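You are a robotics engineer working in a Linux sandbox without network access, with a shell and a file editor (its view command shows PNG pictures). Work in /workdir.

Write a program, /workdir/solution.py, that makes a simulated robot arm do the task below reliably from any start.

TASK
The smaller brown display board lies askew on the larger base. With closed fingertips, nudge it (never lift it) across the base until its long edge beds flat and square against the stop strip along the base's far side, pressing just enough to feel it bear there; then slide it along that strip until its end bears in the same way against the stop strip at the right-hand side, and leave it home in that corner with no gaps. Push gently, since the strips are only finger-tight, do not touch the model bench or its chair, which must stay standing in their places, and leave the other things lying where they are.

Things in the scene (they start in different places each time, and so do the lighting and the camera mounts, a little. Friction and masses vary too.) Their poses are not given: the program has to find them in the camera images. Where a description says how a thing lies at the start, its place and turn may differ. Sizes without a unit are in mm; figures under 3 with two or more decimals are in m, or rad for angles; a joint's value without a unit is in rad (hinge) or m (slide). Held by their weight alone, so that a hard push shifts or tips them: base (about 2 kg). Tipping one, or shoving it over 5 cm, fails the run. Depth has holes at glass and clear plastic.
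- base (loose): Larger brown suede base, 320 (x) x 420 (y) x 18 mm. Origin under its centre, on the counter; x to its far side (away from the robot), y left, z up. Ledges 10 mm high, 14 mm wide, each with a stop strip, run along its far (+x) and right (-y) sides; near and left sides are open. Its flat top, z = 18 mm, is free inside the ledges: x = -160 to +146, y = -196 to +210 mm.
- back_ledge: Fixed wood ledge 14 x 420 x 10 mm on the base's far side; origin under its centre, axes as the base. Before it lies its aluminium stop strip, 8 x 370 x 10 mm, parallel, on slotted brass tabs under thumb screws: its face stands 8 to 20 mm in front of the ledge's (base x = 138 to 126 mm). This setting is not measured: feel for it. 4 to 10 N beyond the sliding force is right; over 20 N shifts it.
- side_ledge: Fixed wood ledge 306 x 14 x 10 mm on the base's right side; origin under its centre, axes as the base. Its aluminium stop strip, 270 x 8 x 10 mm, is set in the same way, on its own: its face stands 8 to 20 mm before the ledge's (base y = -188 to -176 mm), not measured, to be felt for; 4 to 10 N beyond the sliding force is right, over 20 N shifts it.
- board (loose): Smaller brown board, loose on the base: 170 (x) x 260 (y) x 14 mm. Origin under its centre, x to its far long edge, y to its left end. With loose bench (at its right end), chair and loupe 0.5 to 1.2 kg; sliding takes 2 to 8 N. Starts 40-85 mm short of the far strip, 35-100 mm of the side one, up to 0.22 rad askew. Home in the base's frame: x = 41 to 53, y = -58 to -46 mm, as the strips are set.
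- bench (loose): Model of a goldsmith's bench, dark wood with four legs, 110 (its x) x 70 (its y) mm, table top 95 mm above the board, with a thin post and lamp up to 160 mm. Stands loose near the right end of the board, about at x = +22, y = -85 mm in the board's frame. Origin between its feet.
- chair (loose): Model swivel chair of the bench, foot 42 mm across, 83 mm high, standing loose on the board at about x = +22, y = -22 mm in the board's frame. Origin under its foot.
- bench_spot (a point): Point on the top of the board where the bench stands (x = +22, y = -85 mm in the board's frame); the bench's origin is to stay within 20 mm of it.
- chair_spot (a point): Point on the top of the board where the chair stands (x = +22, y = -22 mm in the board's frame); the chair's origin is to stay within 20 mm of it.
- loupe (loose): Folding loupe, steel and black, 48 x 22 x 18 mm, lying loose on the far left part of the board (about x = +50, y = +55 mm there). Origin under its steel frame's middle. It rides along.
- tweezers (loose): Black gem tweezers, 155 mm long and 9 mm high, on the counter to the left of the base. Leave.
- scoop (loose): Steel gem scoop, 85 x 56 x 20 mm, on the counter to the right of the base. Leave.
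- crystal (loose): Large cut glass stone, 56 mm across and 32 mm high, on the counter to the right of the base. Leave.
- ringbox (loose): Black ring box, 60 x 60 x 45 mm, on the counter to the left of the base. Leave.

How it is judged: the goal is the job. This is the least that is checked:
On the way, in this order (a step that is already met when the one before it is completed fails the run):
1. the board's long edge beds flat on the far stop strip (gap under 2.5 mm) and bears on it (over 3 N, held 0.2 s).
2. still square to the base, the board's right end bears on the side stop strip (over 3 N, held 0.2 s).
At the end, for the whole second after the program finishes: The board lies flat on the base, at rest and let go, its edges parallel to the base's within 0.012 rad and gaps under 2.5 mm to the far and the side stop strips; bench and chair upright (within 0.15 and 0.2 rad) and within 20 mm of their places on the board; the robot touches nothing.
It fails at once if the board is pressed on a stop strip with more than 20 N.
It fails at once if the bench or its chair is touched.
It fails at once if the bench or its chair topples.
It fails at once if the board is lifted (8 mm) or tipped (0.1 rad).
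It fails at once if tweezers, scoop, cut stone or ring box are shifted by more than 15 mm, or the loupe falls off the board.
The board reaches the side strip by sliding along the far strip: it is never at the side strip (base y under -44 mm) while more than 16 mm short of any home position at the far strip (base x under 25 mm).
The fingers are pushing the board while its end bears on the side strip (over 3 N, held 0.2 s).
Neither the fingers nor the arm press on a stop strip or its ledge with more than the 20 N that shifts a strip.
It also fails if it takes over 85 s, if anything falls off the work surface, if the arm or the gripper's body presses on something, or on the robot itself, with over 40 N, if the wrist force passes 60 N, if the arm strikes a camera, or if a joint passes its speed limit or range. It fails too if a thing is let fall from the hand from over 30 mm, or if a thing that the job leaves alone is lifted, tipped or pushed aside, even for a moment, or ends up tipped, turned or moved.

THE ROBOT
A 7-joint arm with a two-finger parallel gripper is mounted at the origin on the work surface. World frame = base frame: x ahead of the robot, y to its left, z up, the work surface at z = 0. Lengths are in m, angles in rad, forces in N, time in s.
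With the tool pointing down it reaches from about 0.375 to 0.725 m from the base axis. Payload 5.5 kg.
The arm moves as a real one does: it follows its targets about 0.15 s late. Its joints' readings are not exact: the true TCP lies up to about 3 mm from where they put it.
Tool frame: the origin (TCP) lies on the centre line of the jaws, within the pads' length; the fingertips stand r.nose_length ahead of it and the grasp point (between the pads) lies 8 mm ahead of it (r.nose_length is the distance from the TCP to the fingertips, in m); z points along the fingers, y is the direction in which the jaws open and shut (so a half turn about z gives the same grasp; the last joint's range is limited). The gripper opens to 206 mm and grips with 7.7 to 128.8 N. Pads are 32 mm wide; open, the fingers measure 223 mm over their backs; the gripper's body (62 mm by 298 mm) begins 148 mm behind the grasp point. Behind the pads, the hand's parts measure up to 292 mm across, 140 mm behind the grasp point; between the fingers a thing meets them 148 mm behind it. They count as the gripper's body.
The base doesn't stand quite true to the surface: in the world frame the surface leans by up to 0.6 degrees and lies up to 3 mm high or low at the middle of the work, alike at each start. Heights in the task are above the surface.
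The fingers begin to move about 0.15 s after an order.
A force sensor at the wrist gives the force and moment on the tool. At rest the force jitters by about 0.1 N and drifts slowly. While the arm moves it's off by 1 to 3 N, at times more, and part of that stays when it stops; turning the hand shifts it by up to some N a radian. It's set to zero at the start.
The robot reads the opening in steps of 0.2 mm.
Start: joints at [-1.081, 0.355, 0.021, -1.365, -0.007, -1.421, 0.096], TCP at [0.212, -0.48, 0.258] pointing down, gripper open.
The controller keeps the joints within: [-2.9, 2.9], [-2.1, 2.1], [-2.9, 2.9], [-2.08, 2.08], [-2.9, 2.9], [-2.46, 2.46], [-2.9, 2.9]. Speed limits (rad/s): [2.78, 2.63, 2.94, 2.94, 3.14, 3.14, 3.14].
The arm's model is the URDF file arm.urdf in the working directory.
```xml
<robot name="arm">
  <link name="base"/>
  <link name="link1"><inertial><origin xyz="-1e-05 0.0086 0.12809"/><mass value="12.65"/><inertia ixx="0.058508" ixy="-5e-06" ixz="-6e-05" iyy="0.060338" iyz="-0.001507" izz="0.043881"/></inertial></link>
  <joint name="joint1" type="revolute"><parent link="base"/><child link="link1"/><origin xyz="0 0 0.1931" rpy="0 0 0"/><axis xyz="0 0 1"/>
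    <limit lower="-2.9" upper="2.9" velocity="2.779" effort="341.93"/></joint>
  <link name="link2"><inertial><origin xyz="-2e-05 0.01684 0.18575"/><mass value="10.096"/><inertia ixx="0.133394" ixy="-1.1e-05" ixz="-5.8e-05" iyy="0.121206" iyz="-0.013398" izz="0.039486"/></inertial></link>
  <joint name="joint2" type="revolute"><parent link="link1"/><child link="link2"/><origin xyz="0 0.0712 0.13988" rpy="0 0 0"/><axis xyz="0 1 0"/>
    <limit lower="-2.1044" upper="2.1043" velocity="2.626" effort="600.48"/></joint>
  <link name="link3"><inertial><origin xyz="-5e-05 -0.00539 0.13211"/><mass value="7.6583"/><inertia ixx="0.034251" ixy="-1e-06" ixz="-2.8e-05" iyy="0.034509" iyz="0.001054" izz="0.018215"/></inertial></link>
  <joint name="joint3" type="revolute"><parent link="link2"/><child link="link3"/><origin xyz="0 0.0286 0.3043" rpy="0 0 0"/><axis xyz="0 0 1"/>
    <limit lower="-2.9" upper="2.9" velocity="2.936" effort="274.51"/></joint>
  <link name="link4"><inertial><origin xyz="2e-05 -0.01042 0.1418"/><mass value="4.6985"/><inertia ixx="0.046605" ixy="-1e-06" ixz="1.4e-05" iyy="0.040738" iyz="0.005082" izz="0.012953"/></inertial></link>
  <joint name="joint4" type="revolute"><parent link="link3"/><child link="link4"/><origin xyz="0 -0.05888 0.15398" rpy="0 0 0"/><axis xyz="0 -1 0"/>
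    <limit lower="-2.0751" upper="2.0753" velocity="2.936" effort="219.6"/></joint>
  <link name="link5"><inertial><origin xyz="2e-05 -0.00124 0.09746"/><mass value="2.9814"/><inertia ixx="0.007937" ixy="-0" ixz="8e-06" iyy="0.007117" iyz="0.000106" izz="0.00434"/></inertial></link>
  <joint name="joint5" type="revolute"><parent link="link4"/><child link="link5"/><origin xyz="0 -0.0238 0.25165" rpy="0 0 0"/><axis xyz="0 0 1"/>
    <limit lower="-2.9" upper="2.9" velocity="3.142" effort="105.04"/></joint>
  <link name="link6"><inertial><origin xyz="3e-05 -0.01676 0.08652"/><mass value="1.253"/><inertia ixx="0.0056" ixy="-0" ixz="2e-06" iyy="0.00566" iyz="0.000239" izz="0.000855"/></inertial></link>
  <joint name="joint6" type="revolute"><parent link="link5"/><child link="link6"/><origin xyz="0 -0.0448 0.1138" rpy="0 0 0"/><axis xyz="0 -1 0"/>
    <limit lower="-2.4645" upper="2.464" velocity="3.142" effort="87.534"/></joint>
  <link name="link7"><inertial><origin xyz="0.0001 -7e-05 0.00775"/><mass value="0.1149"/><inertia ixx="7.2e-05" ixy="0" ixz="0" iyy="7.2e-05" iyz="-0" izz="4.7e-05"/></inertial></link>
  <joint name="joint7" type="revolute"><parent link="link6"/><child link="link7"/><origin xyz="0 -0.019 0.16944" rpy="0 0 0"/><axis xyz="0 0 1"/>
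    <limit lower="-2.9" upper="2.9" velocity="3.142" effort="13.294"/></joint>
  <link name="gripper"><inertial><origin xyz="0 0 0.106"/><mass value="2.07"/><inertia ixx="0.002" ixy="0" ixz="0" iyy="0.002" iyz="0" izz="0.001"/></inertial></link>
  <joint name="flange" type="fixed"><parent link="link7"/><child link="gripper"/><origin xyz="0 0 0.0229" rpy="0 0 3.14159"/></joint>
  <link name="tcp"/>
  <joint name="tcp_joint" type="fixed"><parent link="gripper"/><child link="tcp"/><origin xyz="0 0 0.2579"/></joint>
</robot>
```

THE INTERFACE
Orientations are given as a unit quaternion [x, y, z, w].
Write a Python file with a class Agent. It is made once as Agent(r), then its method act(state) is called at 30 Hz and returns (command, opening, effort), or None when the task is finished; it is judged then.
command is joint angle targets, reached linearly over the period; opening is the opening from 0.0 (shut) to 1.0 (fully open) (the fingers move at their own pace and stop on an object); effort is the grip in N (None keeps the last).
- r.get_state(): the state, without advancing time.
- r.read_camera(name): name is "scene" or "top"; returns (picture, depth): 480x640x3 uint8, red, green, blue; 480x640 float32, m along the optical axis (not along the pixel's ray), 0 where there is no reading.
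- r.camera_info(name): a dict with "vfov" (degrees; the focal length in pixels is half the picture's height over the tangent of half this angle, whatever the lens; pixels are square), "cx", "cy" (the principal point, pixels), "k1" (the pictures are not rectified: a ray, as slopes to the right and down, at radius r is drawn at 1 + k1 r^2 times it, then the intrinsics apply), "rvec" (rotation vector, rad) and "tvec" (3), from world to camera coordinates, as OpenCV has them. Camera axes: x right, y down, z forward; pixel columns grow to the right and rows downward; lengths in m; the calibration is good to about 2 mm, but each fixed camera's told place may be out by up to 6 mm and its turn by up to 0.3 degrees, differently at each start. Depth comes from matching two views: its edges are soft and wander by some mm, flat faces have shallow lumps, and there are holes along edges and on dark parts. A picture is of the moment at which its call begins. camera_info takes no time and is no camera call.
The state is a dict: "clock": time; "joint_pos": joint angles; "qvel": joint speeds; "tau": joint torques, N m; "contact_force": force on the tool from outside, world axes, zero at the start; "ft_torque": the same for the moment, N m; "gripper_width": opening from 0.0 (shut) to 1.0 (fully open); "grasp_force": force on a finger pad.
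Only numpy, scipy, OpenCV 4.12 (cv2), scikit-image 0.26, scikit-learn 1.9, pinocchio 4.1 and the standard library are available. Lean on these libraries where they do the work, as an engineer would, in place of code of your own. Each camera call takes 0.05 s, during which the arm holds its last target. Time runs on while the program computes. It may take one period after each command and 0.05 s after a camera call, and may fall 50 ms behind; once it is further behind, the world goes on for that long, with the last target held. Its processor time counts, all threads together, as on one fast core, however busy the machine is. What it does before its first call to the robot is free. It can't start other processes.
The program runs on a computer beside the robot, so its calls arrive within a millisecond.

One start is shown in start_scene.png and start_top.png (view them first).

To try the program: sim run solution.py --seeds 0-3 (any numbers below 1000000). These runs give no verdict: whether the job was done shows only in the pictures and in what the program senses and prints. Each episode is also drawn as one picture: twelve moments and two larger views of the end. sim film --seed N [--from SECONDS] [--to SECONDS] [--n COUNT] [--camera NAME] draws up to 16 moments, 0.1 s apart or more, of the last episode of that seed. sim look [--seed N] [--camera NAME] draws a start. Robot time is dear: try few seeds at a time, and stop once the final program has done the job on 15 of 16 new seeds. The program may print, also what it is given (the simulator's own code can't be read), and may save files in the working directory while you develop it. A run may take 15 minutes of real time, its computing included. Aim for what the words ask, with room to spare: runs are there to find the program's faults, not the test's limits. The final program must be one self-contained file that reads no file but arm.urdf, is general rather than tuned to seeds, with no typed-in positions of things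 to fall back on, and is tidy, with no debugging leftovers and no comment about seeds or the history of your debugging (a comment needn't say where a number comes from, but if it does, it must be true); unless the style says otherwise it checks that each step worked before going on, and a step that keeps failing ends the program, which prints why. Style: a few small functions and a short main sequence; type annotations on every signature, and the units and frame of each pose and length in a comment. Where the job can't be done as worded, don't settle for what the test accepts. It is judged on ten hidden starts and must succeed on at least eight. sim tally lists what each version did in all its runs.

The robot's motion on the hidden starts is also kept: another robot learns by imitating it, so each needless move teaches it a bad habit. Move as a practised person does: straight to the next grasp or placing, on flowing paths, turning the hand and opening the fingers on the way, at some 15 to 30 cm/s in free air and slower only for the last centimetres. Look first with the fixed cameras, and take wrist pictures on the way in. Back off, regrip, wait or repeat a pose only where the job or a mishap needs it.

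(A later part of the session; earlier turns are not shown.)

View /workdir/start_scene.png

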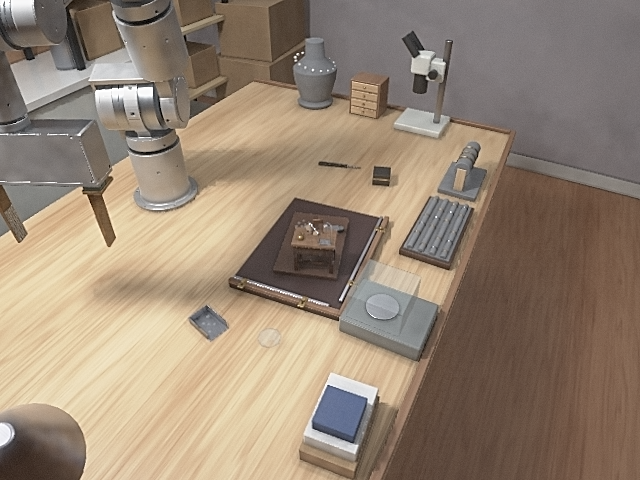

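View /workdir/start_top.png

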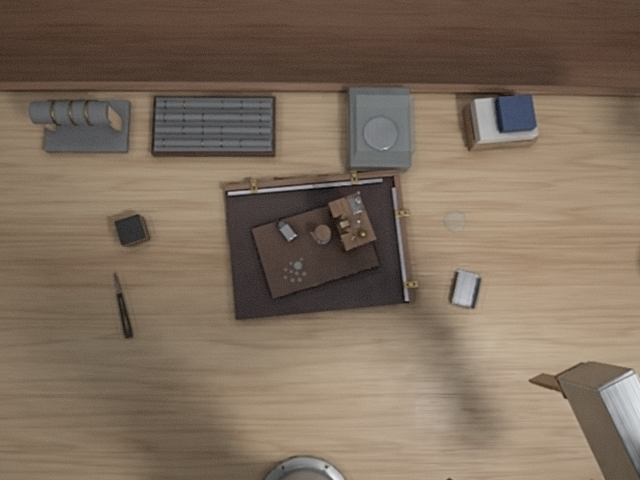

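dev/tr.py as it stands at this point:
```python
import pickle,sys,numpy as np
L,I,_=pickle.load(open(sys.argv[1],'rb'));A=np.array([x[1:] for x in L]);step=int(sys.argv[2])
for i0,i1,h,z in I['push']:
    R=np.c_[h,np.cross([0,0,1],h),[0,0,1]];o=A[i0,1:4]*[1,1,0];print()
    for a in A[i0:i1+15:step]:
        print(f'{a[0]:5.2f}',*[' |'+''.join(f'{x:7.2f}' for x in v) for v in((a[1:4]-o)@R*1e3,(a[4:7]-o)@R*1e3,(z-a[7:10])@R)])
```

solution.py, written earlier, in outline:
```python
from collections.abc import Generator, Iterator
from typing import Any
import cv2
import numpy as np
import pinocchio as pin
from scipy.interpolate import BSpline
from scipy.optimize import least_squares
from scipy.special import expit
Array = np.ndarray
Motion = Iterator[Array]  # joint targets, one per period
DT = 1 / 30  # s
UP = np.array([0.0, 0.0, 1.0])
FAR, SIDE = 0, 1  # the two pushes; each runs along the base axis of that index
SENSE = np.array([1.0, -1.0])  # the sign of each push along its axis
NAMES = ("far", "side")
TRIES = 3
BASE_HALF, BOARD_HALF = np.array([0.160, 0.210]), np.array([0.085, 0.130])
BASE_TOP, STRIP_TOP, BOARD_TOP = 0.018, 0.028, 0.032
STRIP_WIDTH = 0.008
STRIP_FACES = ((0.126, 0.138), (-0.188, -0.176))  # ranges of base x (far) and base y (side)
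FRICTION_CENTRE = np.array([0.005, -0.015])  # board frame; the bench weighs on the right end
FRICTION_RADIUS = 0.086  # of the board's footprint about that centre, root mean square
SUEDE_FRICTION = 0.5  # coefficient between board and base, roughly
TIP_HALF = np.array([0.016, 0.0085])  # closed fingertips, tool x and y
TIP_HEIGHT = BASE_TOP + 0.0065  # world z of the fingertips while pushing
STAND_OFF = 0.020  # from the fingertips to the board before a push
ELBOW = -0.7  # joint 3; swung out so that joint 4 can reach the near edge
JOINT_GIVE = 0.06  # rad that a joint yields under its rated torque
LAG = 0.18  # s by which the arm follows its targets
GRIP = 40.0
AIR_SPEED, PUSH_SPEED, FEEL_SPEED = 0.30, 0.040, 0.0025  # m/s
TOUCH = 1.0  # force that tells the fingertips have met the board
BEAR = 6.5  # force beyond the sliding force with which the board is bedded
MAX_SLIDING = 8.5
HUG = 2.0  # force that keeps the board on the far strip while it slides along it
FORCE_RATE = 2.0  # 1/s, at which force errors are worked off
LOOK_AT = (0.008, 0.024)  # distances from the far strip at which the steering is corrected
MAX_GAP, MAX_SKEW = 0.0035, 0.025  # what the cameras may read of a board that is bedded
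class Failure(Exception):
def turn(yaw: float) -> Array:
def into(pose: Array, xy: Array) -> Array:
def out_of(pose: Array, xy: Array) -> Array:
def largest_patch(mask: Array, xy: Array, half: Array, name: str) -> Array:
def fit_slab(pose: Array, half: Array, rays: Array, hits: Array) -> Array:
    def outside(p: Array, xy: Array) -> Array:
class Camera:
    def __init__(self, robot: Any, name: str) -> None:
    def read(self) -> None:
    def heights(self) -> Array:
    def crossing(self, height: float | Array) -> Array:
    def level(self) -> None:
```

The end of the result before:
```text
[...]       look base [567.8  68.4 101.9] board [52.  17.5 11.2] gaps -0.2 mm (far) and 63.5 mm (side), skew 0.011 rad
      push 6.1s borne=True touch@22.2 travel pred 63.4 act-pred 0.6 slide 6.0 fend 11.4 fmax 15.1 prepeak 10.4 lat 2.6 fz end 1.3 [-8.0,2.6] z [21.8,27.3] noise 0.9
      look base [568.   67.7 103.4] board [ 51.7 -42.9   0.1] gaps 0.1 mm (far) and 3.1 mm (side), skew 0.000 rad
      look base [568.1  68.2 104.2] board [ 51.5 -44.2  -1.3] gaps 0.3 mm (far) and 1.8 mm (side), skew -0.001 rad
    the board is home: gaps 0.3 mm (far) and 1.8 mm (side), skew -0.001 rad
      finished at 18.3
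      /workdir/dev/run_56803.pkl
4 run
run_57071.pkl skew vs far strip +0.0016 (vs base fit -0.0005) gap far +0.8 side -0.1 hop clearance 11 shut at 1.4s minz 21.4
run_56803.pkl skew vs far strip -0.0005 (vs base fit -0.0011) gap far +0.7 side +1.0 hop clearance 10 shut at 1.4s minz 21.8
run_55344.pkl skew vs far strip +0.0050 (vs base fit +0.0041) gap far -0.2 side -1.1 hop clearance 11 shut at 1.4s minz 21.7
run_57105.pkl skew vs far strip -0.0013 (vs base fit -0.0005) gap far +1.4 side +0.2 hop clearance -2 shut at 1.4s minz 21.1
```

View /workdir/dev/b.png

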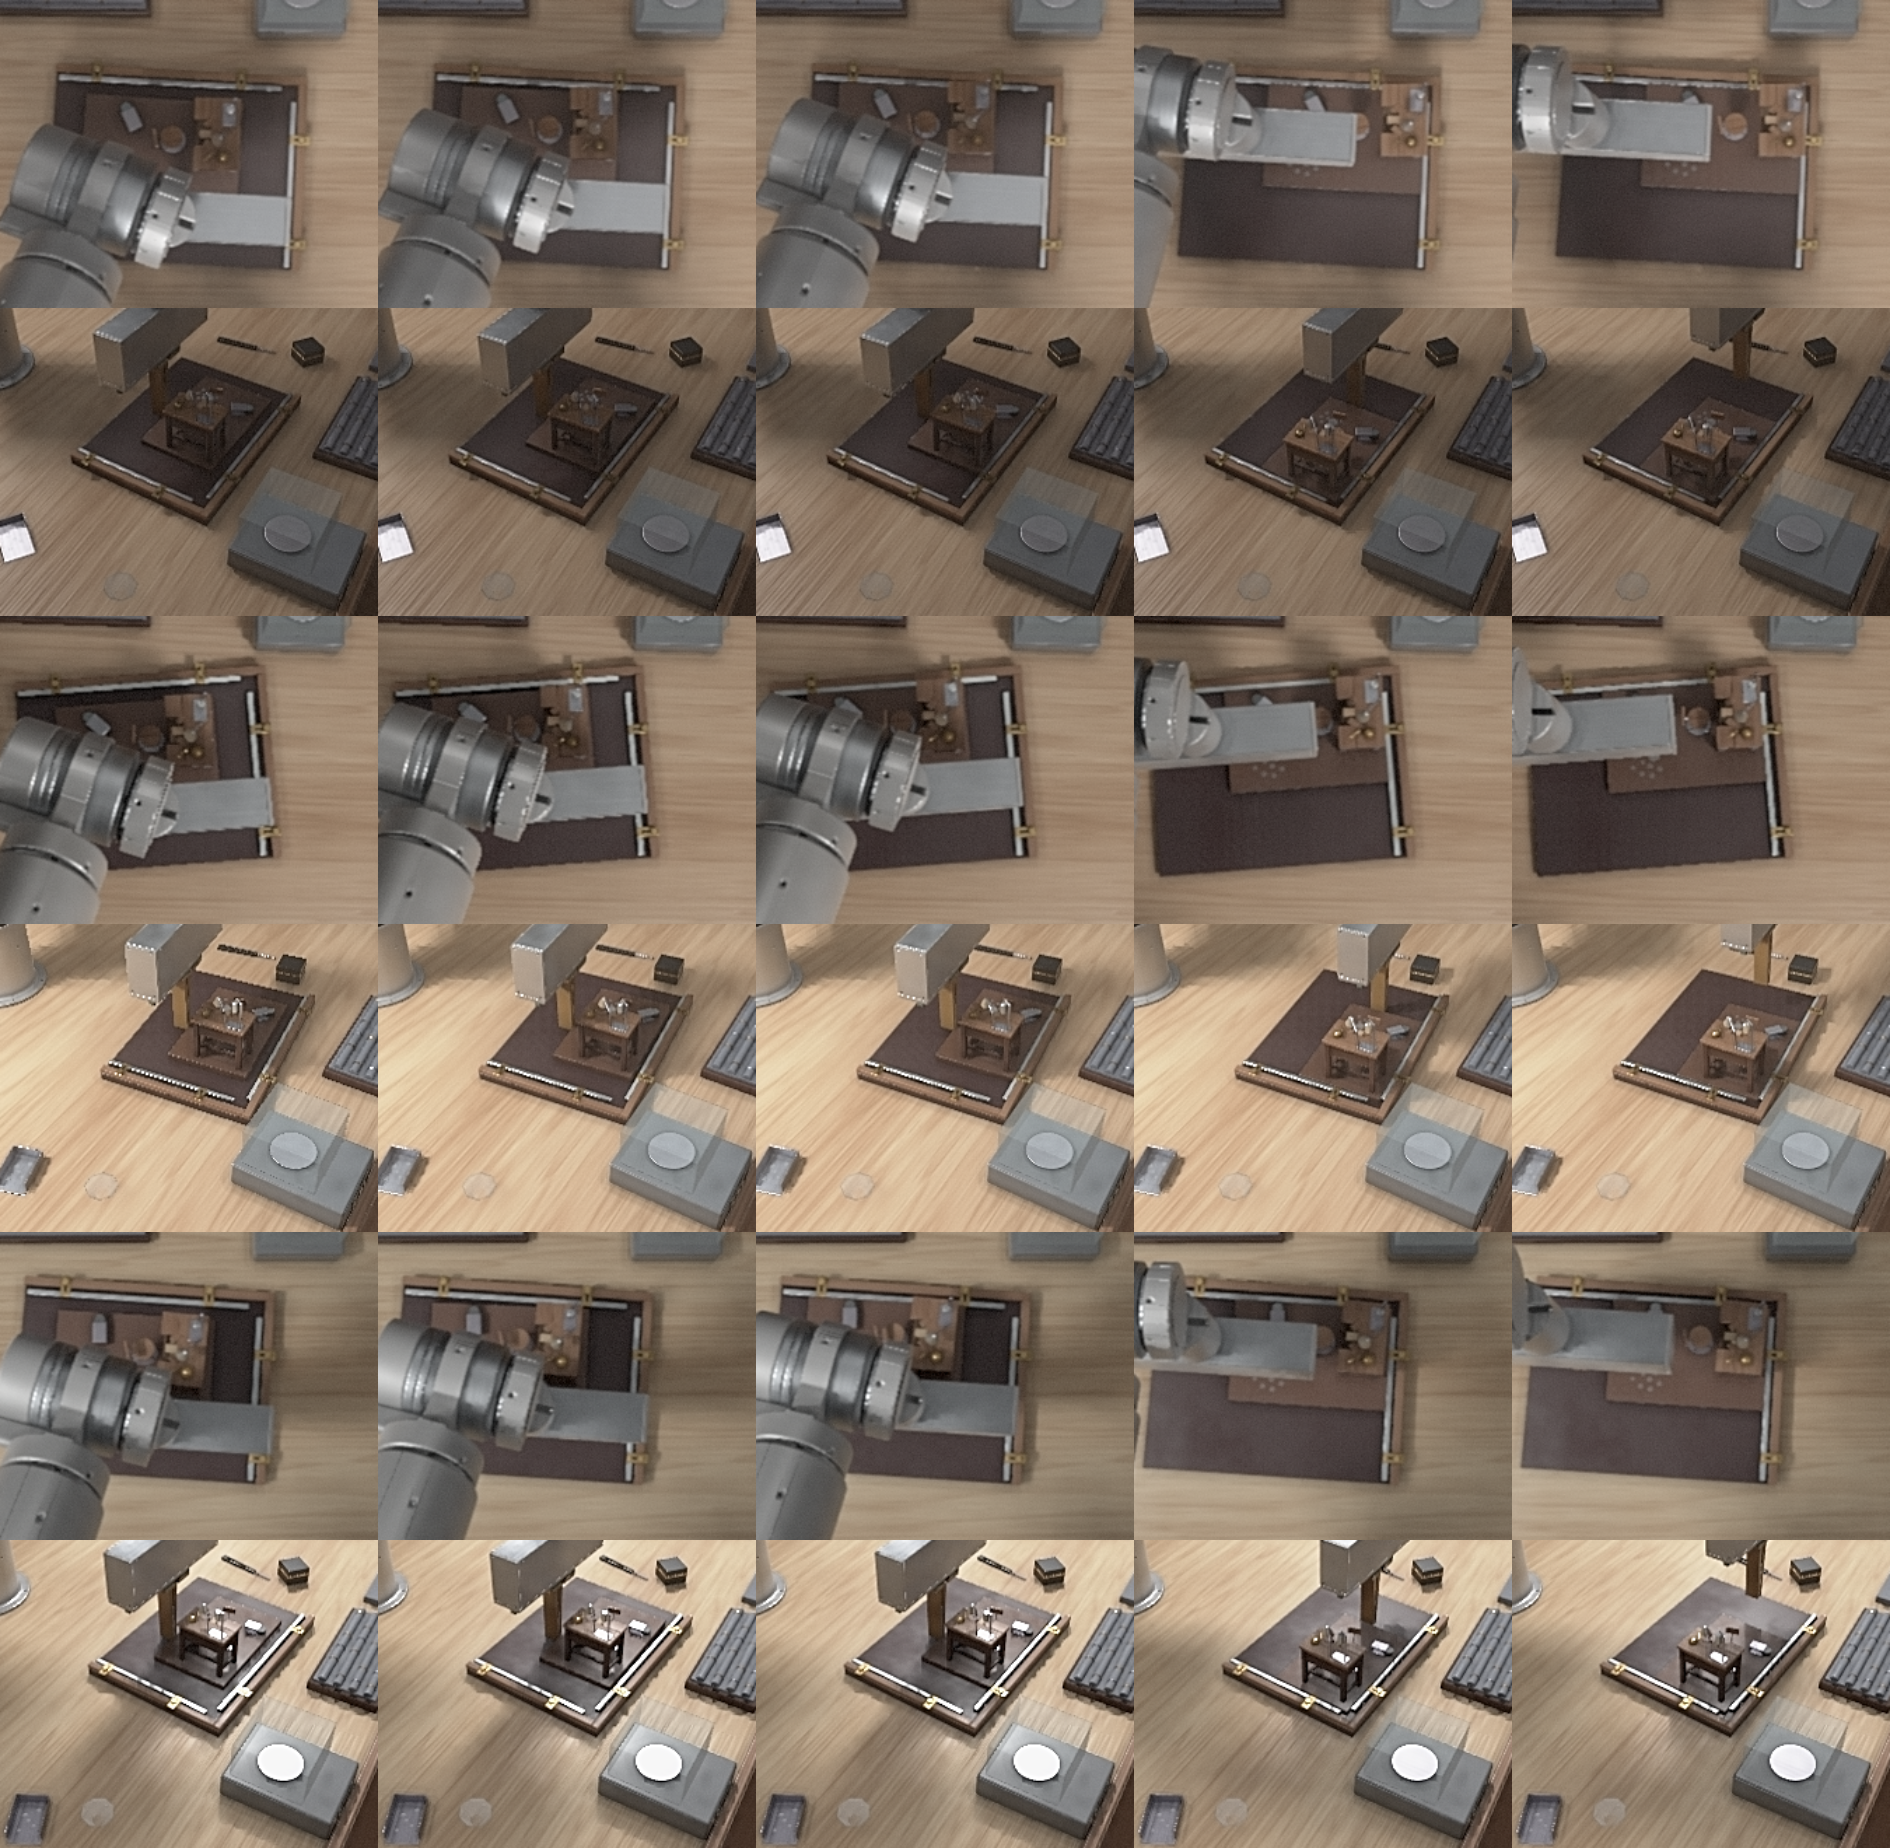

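```bash
cd /workdir; python3 dev/tr.py dev/run_55344.pkl 4 | awk 'NR>48'; python3 dev/tr.py dev/old/run_55314.pkl 4 | awk 'NR>44' | head -32
```

```text
 9.60  |  72.06  -1.48  24.97  |  69.99  -1.88  24.68  |  11.19  -1.59  -0.53
 9.73  |  72.07  -1.37  24.96  |  70.01  -1.85  24.69  |  11.70  -1.82  -0.38
 9.87  |  72.09  -1.30  24.97  |  70.02  -1.83  24.68  |  11.73  -1.65  -0.78
10.00  |  72.08  -1.24  24.97  |  70.02  -1.82  24.68  |  11.71  -1.43  -0.80
10.23  |  69.91  -0.93  24.98  |  70.02  -1.82  24.68  |  11.68  -1.29  -0.94
10.37  |  63.20   4.92  25.74  |  69.96  -1.83  24.65  |   7.63  -2.09  -2.44
10.50  |  57.37  22.06  28.27  |  67.33   1.05  24.07  |  -1.04   1.00   0.14

11.77  |   0.00   0.00  24.50  |  -0.52  -2.83  27.16  |  -0.00  -0.97   0.85
11.90  |   1.56   0.00  24.50  |  -0.50  -2.86  25.81  |   0.07   0.21  -0.16
12.03  |   4.89   0.00  24.50  |   0.21  -0.95  25.78  |   0.41   0.05   0.12
12.17  |   9.89   0.00  24.50  |   2.88   0.55  25.38  |   0.49  -0.63  -0.12
12.30  |  15.22   0.00  24.50  |   8.58  -0.33  23.45  |  -0.14  -0.57  -0.35
12.43  |  20.56  -0.00  24.50  |  14.86  -1.37  21.68  |  -0.02  -0.38   0.25
12.57  |  25.89  -0.00  24.50  |  19.57  -0.80  22.66  |   0.08  -0.60  -0.06
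12.70  |  31.22  -0.00  24.50  |  23.71  -0.18  24.04  |   3.69   0.64   2.38
12.83  |  36.56   0.06  24.48  |  28.51  -0.09  24.38  |   4.31   0.48   2.79
12.97  |  41.89   0.14  24.49  |  33.69  -0.03  24.37  |   4.99   0.06   1.00
13.10  |  47.22   0.24  24.49  |  39.15   0.11  24.41  |   4.23   0.14   1.68
13.23  |  52.56   0.36  24.50  |  45.18   0.18  24.42  |   4.42  -0.48   1.49
13.37  |  57.89   0.44  24.49  |  50.94   0.29  24.45  |   3.84   0.32   2.28
13.50  |  63.22   0.50  24.47  |  56.46   0.41  24.48  |   4.26   0.40   2.71
13.63  |  68.56   0.58  24.46  |  61.85   0.49  24.49  |   4.26  -0.17   2.40
13.77  |  73.89   0.66  24.45  |  67.18   0.58  24.51  |   4.44   0.02   1.80
13.90  |  79.22   0.76  24.45  |  72.49   0.68  24.52  |   4.16   0.24   1.68
14.03  |  84.56   0.83  24.44  |  77.81   0.79  24.54  |   4.39   0.17   1.60
14.17  |  89.20   0.91  24.45  |  83.10   0.90  24.55  |   5.14   0.14   0.36
14.30  |  92.67   1.02  24.47  |  88.05   0.96  24.57  |   5.19   0.26   0.23
14.43  |  95.16   1.12  24.49  |  91.93   1.04  24.59  |   5.44   0.21   0.75
14.57  |  96.96   1.22  24.51  |  94.63   1.16  24.59  |   5.15   0.31   0.34
14.70  |  98.26   1.32  24.53  |  96.57   1.25  24.60  |   4.93   0.02   0.18
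14.83  |  99.21   1.42  24.55  |  98.01   1.32  24.61  |   4.80   0.27   0.55
14.97  |  99.88   1.51  24.57  |  99.07   1.39  24.62  |   5.10   0.47   0.65
15.10  | 100.36   1.60  24.59  |  99.83   1.46  24.62  |   5.19   0.30   0.85
15.23  | 100.71   1.70  24.60  | 100.38   1.53  24.63  |   4.88   0.25   0.74
15.37  | 101.05   1.79  24.61  | 100.78   1.61  24.63  |   5.09   0.36   0.72
15.50  | 101.38   1.87  24.62  | 101.11   1.69  24.63  |   5.04   0.33   0.82
15.63  | 101.71   1.96  24.63  | 101.44   1.77  24.63  |   5.10   0.38   0.64
15.77  | 102.05   2.04  24.64  | 101.77   1.85  24.63  |   5.18   0.41   0.83
15.90  | 102.38   2.13  24.66  | 102.11   1.92  24.63  |   5.41   0.37   0.99
16.03  | 102.71   2.22  24.67  | 102.44   2.00  24.63  |   5.37   0.37   0.65
16.17  | 103.05   2.29  24.68  | 102.78   2.08  24.63  |   5.40   0.66   0.51
16.30  | 103.38   2.38  24.69  | 103.11   2.16  24.63  |   5.29   0.60   0.62
16.43  | 103.71   2.46  24.71  | 103.45   2.24  24.63  |   5.50   0.42   0.35
16.57  | 104.05   2.55  24.73  | 103.78   2.31  24.63  |   5.49   0.43   0.40
16.70  | 104.38   2.64  24.75  | 104.12   2.39  24.63  |   5.50   0.45   0.48
16.83  | 104.65   2.60  24.75  | 104.38   2.43  24.62  |   7.47   2.81  -0.63
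16.97  | 104.81   2.40  24.74  | 104.49   2.44  24.62  |   8.41   4.13  -1.17
17.10  | 105.08   2.42  24.74  | 104.63   2.34  24.67  |   3.72  -0.36   2.25
17.23  | 104.79   2.52  24.67  | 104.73   2.38  24.76  |   9.75  -0.11   3.45
17.37  | 104.92   2.61  24.66  | 104.73   2.38  24.76  |   9.57  -0.21   3.27
17.50  | 105.04   2.70  24.65  | 104.73   2.38  24.76  |   9.85  -0.33   3.54
17.63  | 105.17   2.78  24.64  | 104.73   2.38  24.76  |   9.66  -0.23   3.48
17.77  | 105.18   2.85  24.61  | 104.75   2.38  24.75  |  11.64   0.10   3.26
17.90  | 104.64   2.77  24.51  | 104.79   2.40  24.75  |  14.76   1.09   3.10
18.03  | 104.41   2.77  24.46  | 104.79   2.40  24.75  |  14.98   1.15   2.99
18.17  | 104.20   2.78  24.41  | 104.79   2.39  24.75  |  14.90   1.05   2.99
18.30  | 104.01   2.77  24.35  | 104.79   2.40  24.75  |  14.80   1.14   3.01
18.43  | 103.79   2.78  24.30  | 104.79   2.39  24.75  |  14.84   1.10   3.12
18.57  | 103.58   2.78  24.24  | 104.79   2.40  24.75  |  14.90   1.16   3.03
18.70  | 103.37   2.78  24.18  | 104.79   2.39  24.75  |  14.92   1.26   3.05
18.83  | 103.15   2.79  24.13  | 104.79   2.40  24.75  |  14.93   1.12   3.04
18.97  | 102.96   2.80  24.08  | 104.79   2.40  24.75  |  14.89   1.05   3.16
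19.10  | 102.76   2.83  24.03  | 104.79   2.40  24.75  |  14.78   0.84   3.18
19.23  | 102.55   2.86  23.98  | 104.79   2.40  24.75  |  14.84   0.76   3.16
19.37  | 102.33   2.90  23.93  | 104.79   2.40  24.75  |  14.83   0.64   3.30
19.50  | 102.11   2.96  23.89  | 104.79   2.41  24.75  |  14.98   0.47   3.20
19.63  | 101.91   3.02  23.85  | 104.79   2.41  24.75  |  14.94   0.40   3.09
19.77  | 101.73   3.08  23.81  | 104.79   2.41  24.75  |  14.55   0.31   3.29
19.90  | 101.51   3.16  23.77  | 104.79   2.41  24.75  |  14.78   0.18   3.19
20.03  | 101.31   3.26  23.74  | 104.79   2.41  24.75  |  14.74  -0.22   3.04
20.17  | 101.12   3.31  23.71  | 104.79   2.41  24.75  |  14.76  -0.21   3.24
20.40  |  98.83   3.30  23.84  | 104.79   2.41  24.75  |  14.91  -0.17   3.12
20.53  |  91.05   3.28  26.82  | 104.62   2.66  24.92  |   1.68  -0.04   0.55
20.67  |  82.62   3.26  38.18  | 100.05   4.72  26.74  |  -0.89  -1.02   0.84
 9.13  |  55.02  25.36  29.14  |  64.06   0.86  24.15  |  -0.57   1.65   0.43

10.37  |   0.00   0.00  24.50  |  -0.39  -2.85  27.13  |  -0.30   0.47   1.40
10.50  |   1.56   0.01  24.51  |  -0.43  -2.90  25.78  |   0.15   0.21  -0.22
10.63  |   4.89   0.02  24.51  |   0.27  -1.02  25.74  |  -0.13   0.21  -0.07
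10.77  |   9.89   0.01  24.51  |   2.86   0.60  25.42  |   0.07   0.28   0.16
10.90  |  15.22   0.03  24.52  |   8.51  -0.20  23.55  |  -0.54  -0.07  -0.19
11.03  |  20.56   0.01  24.51  |  14.84  -1.33  21.73  |  -0.13   0.60   0.04
11.17  |  25.89   0.02  24.51  |  19.58  -0.79  22.64  |  -0.09  -0.96   0.07
11.30  |  31.22  -0.00  24.47  |  23.73  -0.18  24.03  |   4.90   0.15   2.46
11.43  |  36.56   0.06  24.46  |  28.53  -0.06  24.37  |   4.00   0.14   2.33
11.57  |  41.89   0.16  24.47  |  33.70  -0.02  24.35  |   4.86   0.22   0.90
11.70  |  47.22   0.27  24.49  |  38.93   0.14  24.38  |   5.21  -0.25   0.79
11.83  |  52.56   0.39  24.50  |  44.89   0.22  24.41  |   4.26  -0.25   1.69
11.97  |  57.89   0.47  24.50  |  50.81   0.32  24.44  |   4.01   0.58   1.92
12.10  |  63.22   0.51  24.48  |  56.41   0.42  24.47  |   3.84   0.62   2.28
12.23  |  68.56   0.58  24.47  |  61.83   0.50  24.49  |   4.10   0.28   2.43
12.37  |  73.89   0.67  24.46  |  67.19   0.58  24.51  |   3.55  -0.11   1.77
12.50  |  79.22   0.75  24.46  |  72.51   0.68  24.52  |   4.34   0.00   1.88
12.63  |  84.56   0.85  24.46  |  77.84   0.78  24.53  |   3.85  -0.18   1.70
12.77  |  89.22   0.91  24.45  |  83.15   0.89  24.55  |   4.10   0.17   1.70
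12.90  |  92.71   0.97  24.45  |  88.09   0.97  24.56  |   5.22   0.46   1.22
13.03  |  95.23   1.07  24.46  |  91.92   1.04  24.57  |   4.80   0.33   1.34
13.17  |  97.07   1.18  24.48  |  94.60   1.14  24.57  |   5.32  -0.19   0.68
13.30  |  98.41   1.29  24.50  |  96.55   1.24  24.58  |   4.74   0.16   0.90
13.43  |  99.38   1.39  24.51  |  98.03   1.33  24.59  |   4.93   0.50   0.88
13.57  | 100.08   1.48  24.52  |  99.12   1.41  24.60  |   4.77   0.33   0.67
13.70  | 100.57   1.57  24.54  |  99.89   1.49  24.60  |   4.64   0.44   0.97
13.83  | 100.94   1.66  24.55  | 100.45   1.56  24.61  |   4.55   0.46   0.82
13.97  | 101.27   1.75  24.56  | 100.86   1.64  24.61  |   4.52   0.55   1.11
14.10  | 101.60   1.82  24.56  | 101.20   1.72  24.61  |   4.65   0.79   0.87
14.23  | 101.94   1.89  24.57  | 101.52   1.79  24.61  |   4.80   0.57   0.92
```

```bash
cd /workdir; cat > dev/off.py <<'E'
import sys,pickle,glob,numpy as np,cv2
sys.path.insert(0,'/workdir');import solution as S
class R:
    def __init__(s,P): s.P=P;s.k=0
    def camera_info(s,n): return s.P[n=='scene'][2]
    def read_camera(s,n): return s.P[2*s.k+(n=='scene')][1]
base_clear=S.clear_of_strips; T=[]
for fn in sorted(glob.glob('/workdir/dev/run_*.pkl')):
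    L,I,P=pickle.load(open(fn,'rb'));r=R(P);sc=S.Scene(r);faces=sc.home+S.SENSE*S.BOARD_HALF;print(fn)
    for k in range(1,len(P)//2):
        r.k=k;g=I['fits'][k][2];sc.look(g);o=[]
        dat=[]
        for c in sc.cameras:
            h=c.heights();rays=S.into(c.base,np.stack([c.crossing(.032),c.crossing(.025)]))
            use=(h<.038)&((faces-rays[1])*S.SENSE>.004).all(1);dat.append((rays[:,use],h[use]>.025))
        f=lambda p:np.r_[S.SENSE*(sc.home-p[:2]),p[2]]*1e3
        both=S.fit_slab(g,S.BOARD_HALF,np.hstack([d[0] for d in dat]),np.hstack([d[1] for d in dat]))
        print(k,*[''.join(f'{x:7.1f}' for x in f(p))+' |' for p in(sc.board,both,*[S.fit_slab(g,S.BOARD_HALF,*d) for d in dat])])
        if k in(3,len(P)//2-1):
            im=np.zeros((300,400,3),np.uint8);row=[]
            for rays,hit in dat:
                im=np.zeros((300,380,3),np.uint8);p=np.round((np.array([.15,.19])-rays[0])*1e3).astype(int)
                for (a,b),hh in zip(p,hit): cv2.circle(im,(int(b),int(a)),1,(0,200,255) if hh else (120,60,0),-1)
                c=S.out_of(both,S.BOARD_HALF*[[1,1],[1,-1],[-1,-1],[-1,1]]);cv2.polylines(im,[np.round((np.array([.15,.19])-c)*1e3).astype(np.int32)[:,::-1].copy()],True,(255,255,255));row.append(im)
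            T.append(np.hstack(row))
cv2.imwrite('/workdir/dev/b.png',np.vstack([np.hstack(T[i:i+2]) for i in range(0,8,2)]))
E
OMP_NUM_THREADS=1 python3 dev/off.py
```

View /workdir/dev/b.png

```text
/workdir/dev/run_55344.pkl
1    21.3   77.9  -17.2 |    21.3   77.9  -17.2 |    21.9   76.9  -25.3 |    20.9   79.5  -13.2 |
2     8.0   80.7   -9.4 |     7.1   80.7   -0.2 |     6.6   79.7   -1.6 |     7.9   81.9    6.6 |
3    -0.2   82.0    1.7 |    -0.2   82.0    0.2 |    -1.7   81.6  -12.6 |     0.0   82.7    9.5 |
4    -3.0   -0.6   -4.4 |    -2.9   -0.7   -5.6 |    -2.6   -0.9   -5.8 |    -4.5   -0.2   -7.7 |
5    -2.2   -1.9   -1.4 |    -2.1   -1.9   -2.2 |    -2.1   -1.0    1.7 |    -2.7   -3.0  -14.6 |
/workdir/dev/run_56803.pkl
1    22.4   58.7   12.9 |    22.4   58.7   13.6 |    24.2   58.2    0.6 |    21.0   59.9   11.0 |
2     9.9   61.3   19.5 |     7.7   61.2    6.2 |     8.7   61.0   -7.1 |     7.3   62.0   13.8 |
3    -0.2   63.5   11.2 |    -0.4   63.4    6.0 |    -4.1   62.2   13.9 |    -0.5   64.9    5.1 |
4     0.1    3.1    0.1 |     0.1    2.5   -1.5 |    -0.1   -0.2   -5.3 |     1.0    4.1    4.0 |
5     0.3    1.8   -1.3 |     0.3    1.9   -0.7 |     0.2    0.5  -11.1 |     1.2    2.6   22.1 |
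/workdir/dev/run_57071.pkl
1    22.6   69.3   18.2 |    22.6   69.3   18.2 |    23.4   69.7   16.3 |    21.8   68.8   13.9 |
2     9.7   75.0   37.7 |     9.6   75.0   41.0 |    10.1   75.1   42.3 |     8.7   75.0   34.3 |
3     1.7   80.4    1.4 |     1.4   80.5    1.1 |    -2.2   80.7    0.1 |     1.4   80.2    0.5 |
4     0.9    0.0   -8.6 |     0.9    0.0   -8.8 |     1.3   -0.8  -11.9 |    -1.2    1.1   -8.5 |
5     1.0   -0.1  -14.7 |     1.0   -0.1  -14.2 |     1.0   -1.9  -16.8 |     1.6    1.7  -11.7 |
/workdir/dev/run_57105.pkl
1    22.2   92.6   40.9 |    22.2   92.6   41.4 |    22.4   93.0   46.1 |    21.3   91.3   28.9 |
2    10.2   90.5   14.0 |     6.6   90.6   13.3 |     6.8   91.0   14.6 |     6.2   89.8    8.6 |
3     4.9   90.3    9.4 |     3.0   90.5    0.6 |    -1.6   90.9    0.7 |     3.0   89.9   -1.5 |
4     2.3   89.4   -6.0 |     1.8   89.5   -5.5 |   -22.2   90.1  -19.5 |     1.8   88.7   -7.2 |
5     1.7    2.2   -5.3 |     1.6    1.8   -5.1 |     1.6    0.3   -0.3 |     1.7    2.9  -13.9 |
6     1.5   -0.2  -10.6 |     1.3   -0.1  -10.0 |     1.1    0.0   -9.6 |     2.4   -0.2   -7.9 |
```

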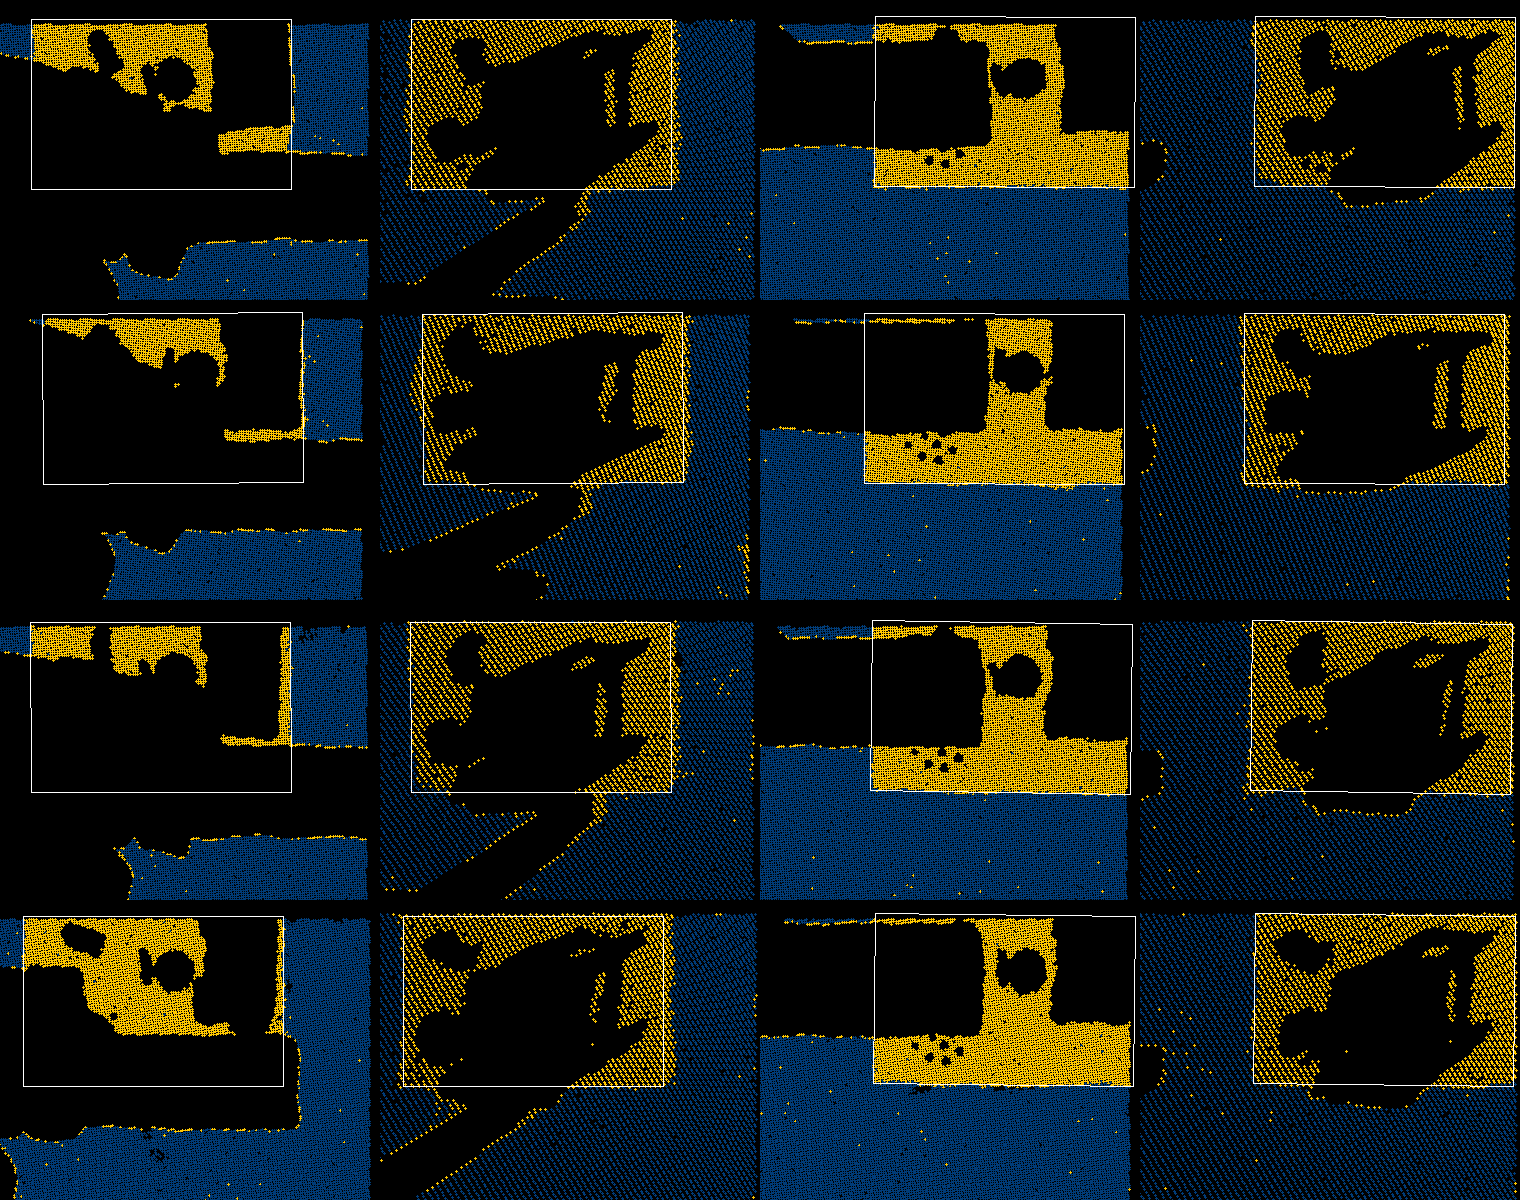

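```bash
cd /workdir; cat > dev/cof.py <<'E'
import sys,pickle,glob,numpy as np
sys.path.insert(0,'/workdir');import solution as S
for fn in sorted(glob.glob('/workdir/dev/run_*.pkl')+glob.glob('/workdir/dev/old/run_*.pkl'),key=lambda s:s[-9:]):
    L,I,P=pickle.load(open(fn,'rb'));A=np.array([x[1:] for x in L]);(_,B,b0),(k,_,b1),(k2,_,b2)=I['fits'][:3];i0=I['push'][0][0]
    t0=S.into(B,A[i0,1:3]);t1=S.into(B,A[k,4:6]);t2=S.into(B,A[k2,4:6]);o=[]
    for (ba,bb,ta,tb) in((b0,b1,t0,t1),(b1,b2,t1,t2)):
        Lx=bb[0]-ba[0];d=-((bb[2]-ba[2])*15500e-6+.09*(tb[1]-ta[1]))/Lx
        o+=[ba[2],((ta[1]+tb[1]-ba[1]-bb[1])/2-d)]
    print(fn[-9:],(np.array(o)*1e3).round(1))
E
python3 dev/cof.py
```

```text
52893.pkl [-104.7   -5.9    6.4  -34.4]
55314.pkl [-71.5  -5.7 -17.7 -35.9]
55344.pkl [-71.8  -5.4 -17.2 -20.4]
56803.pkl [-53.2  -1.   12.9   3.6]
56823.pkl [-56.8  -2.2  12.7 -10.2]
57056.pkl [-205.3    1.5   23.3  -12.8]
57071.pkl [-202.6   -0.7   18.2    4.8]
57105.pkl [134.8 -11.3  40.9 -17.9]
57105.pkl [134.8 -11.   39.8 -33.6]
57692.pkl [-147.3   -1.2   -0.8  -16. ]
```

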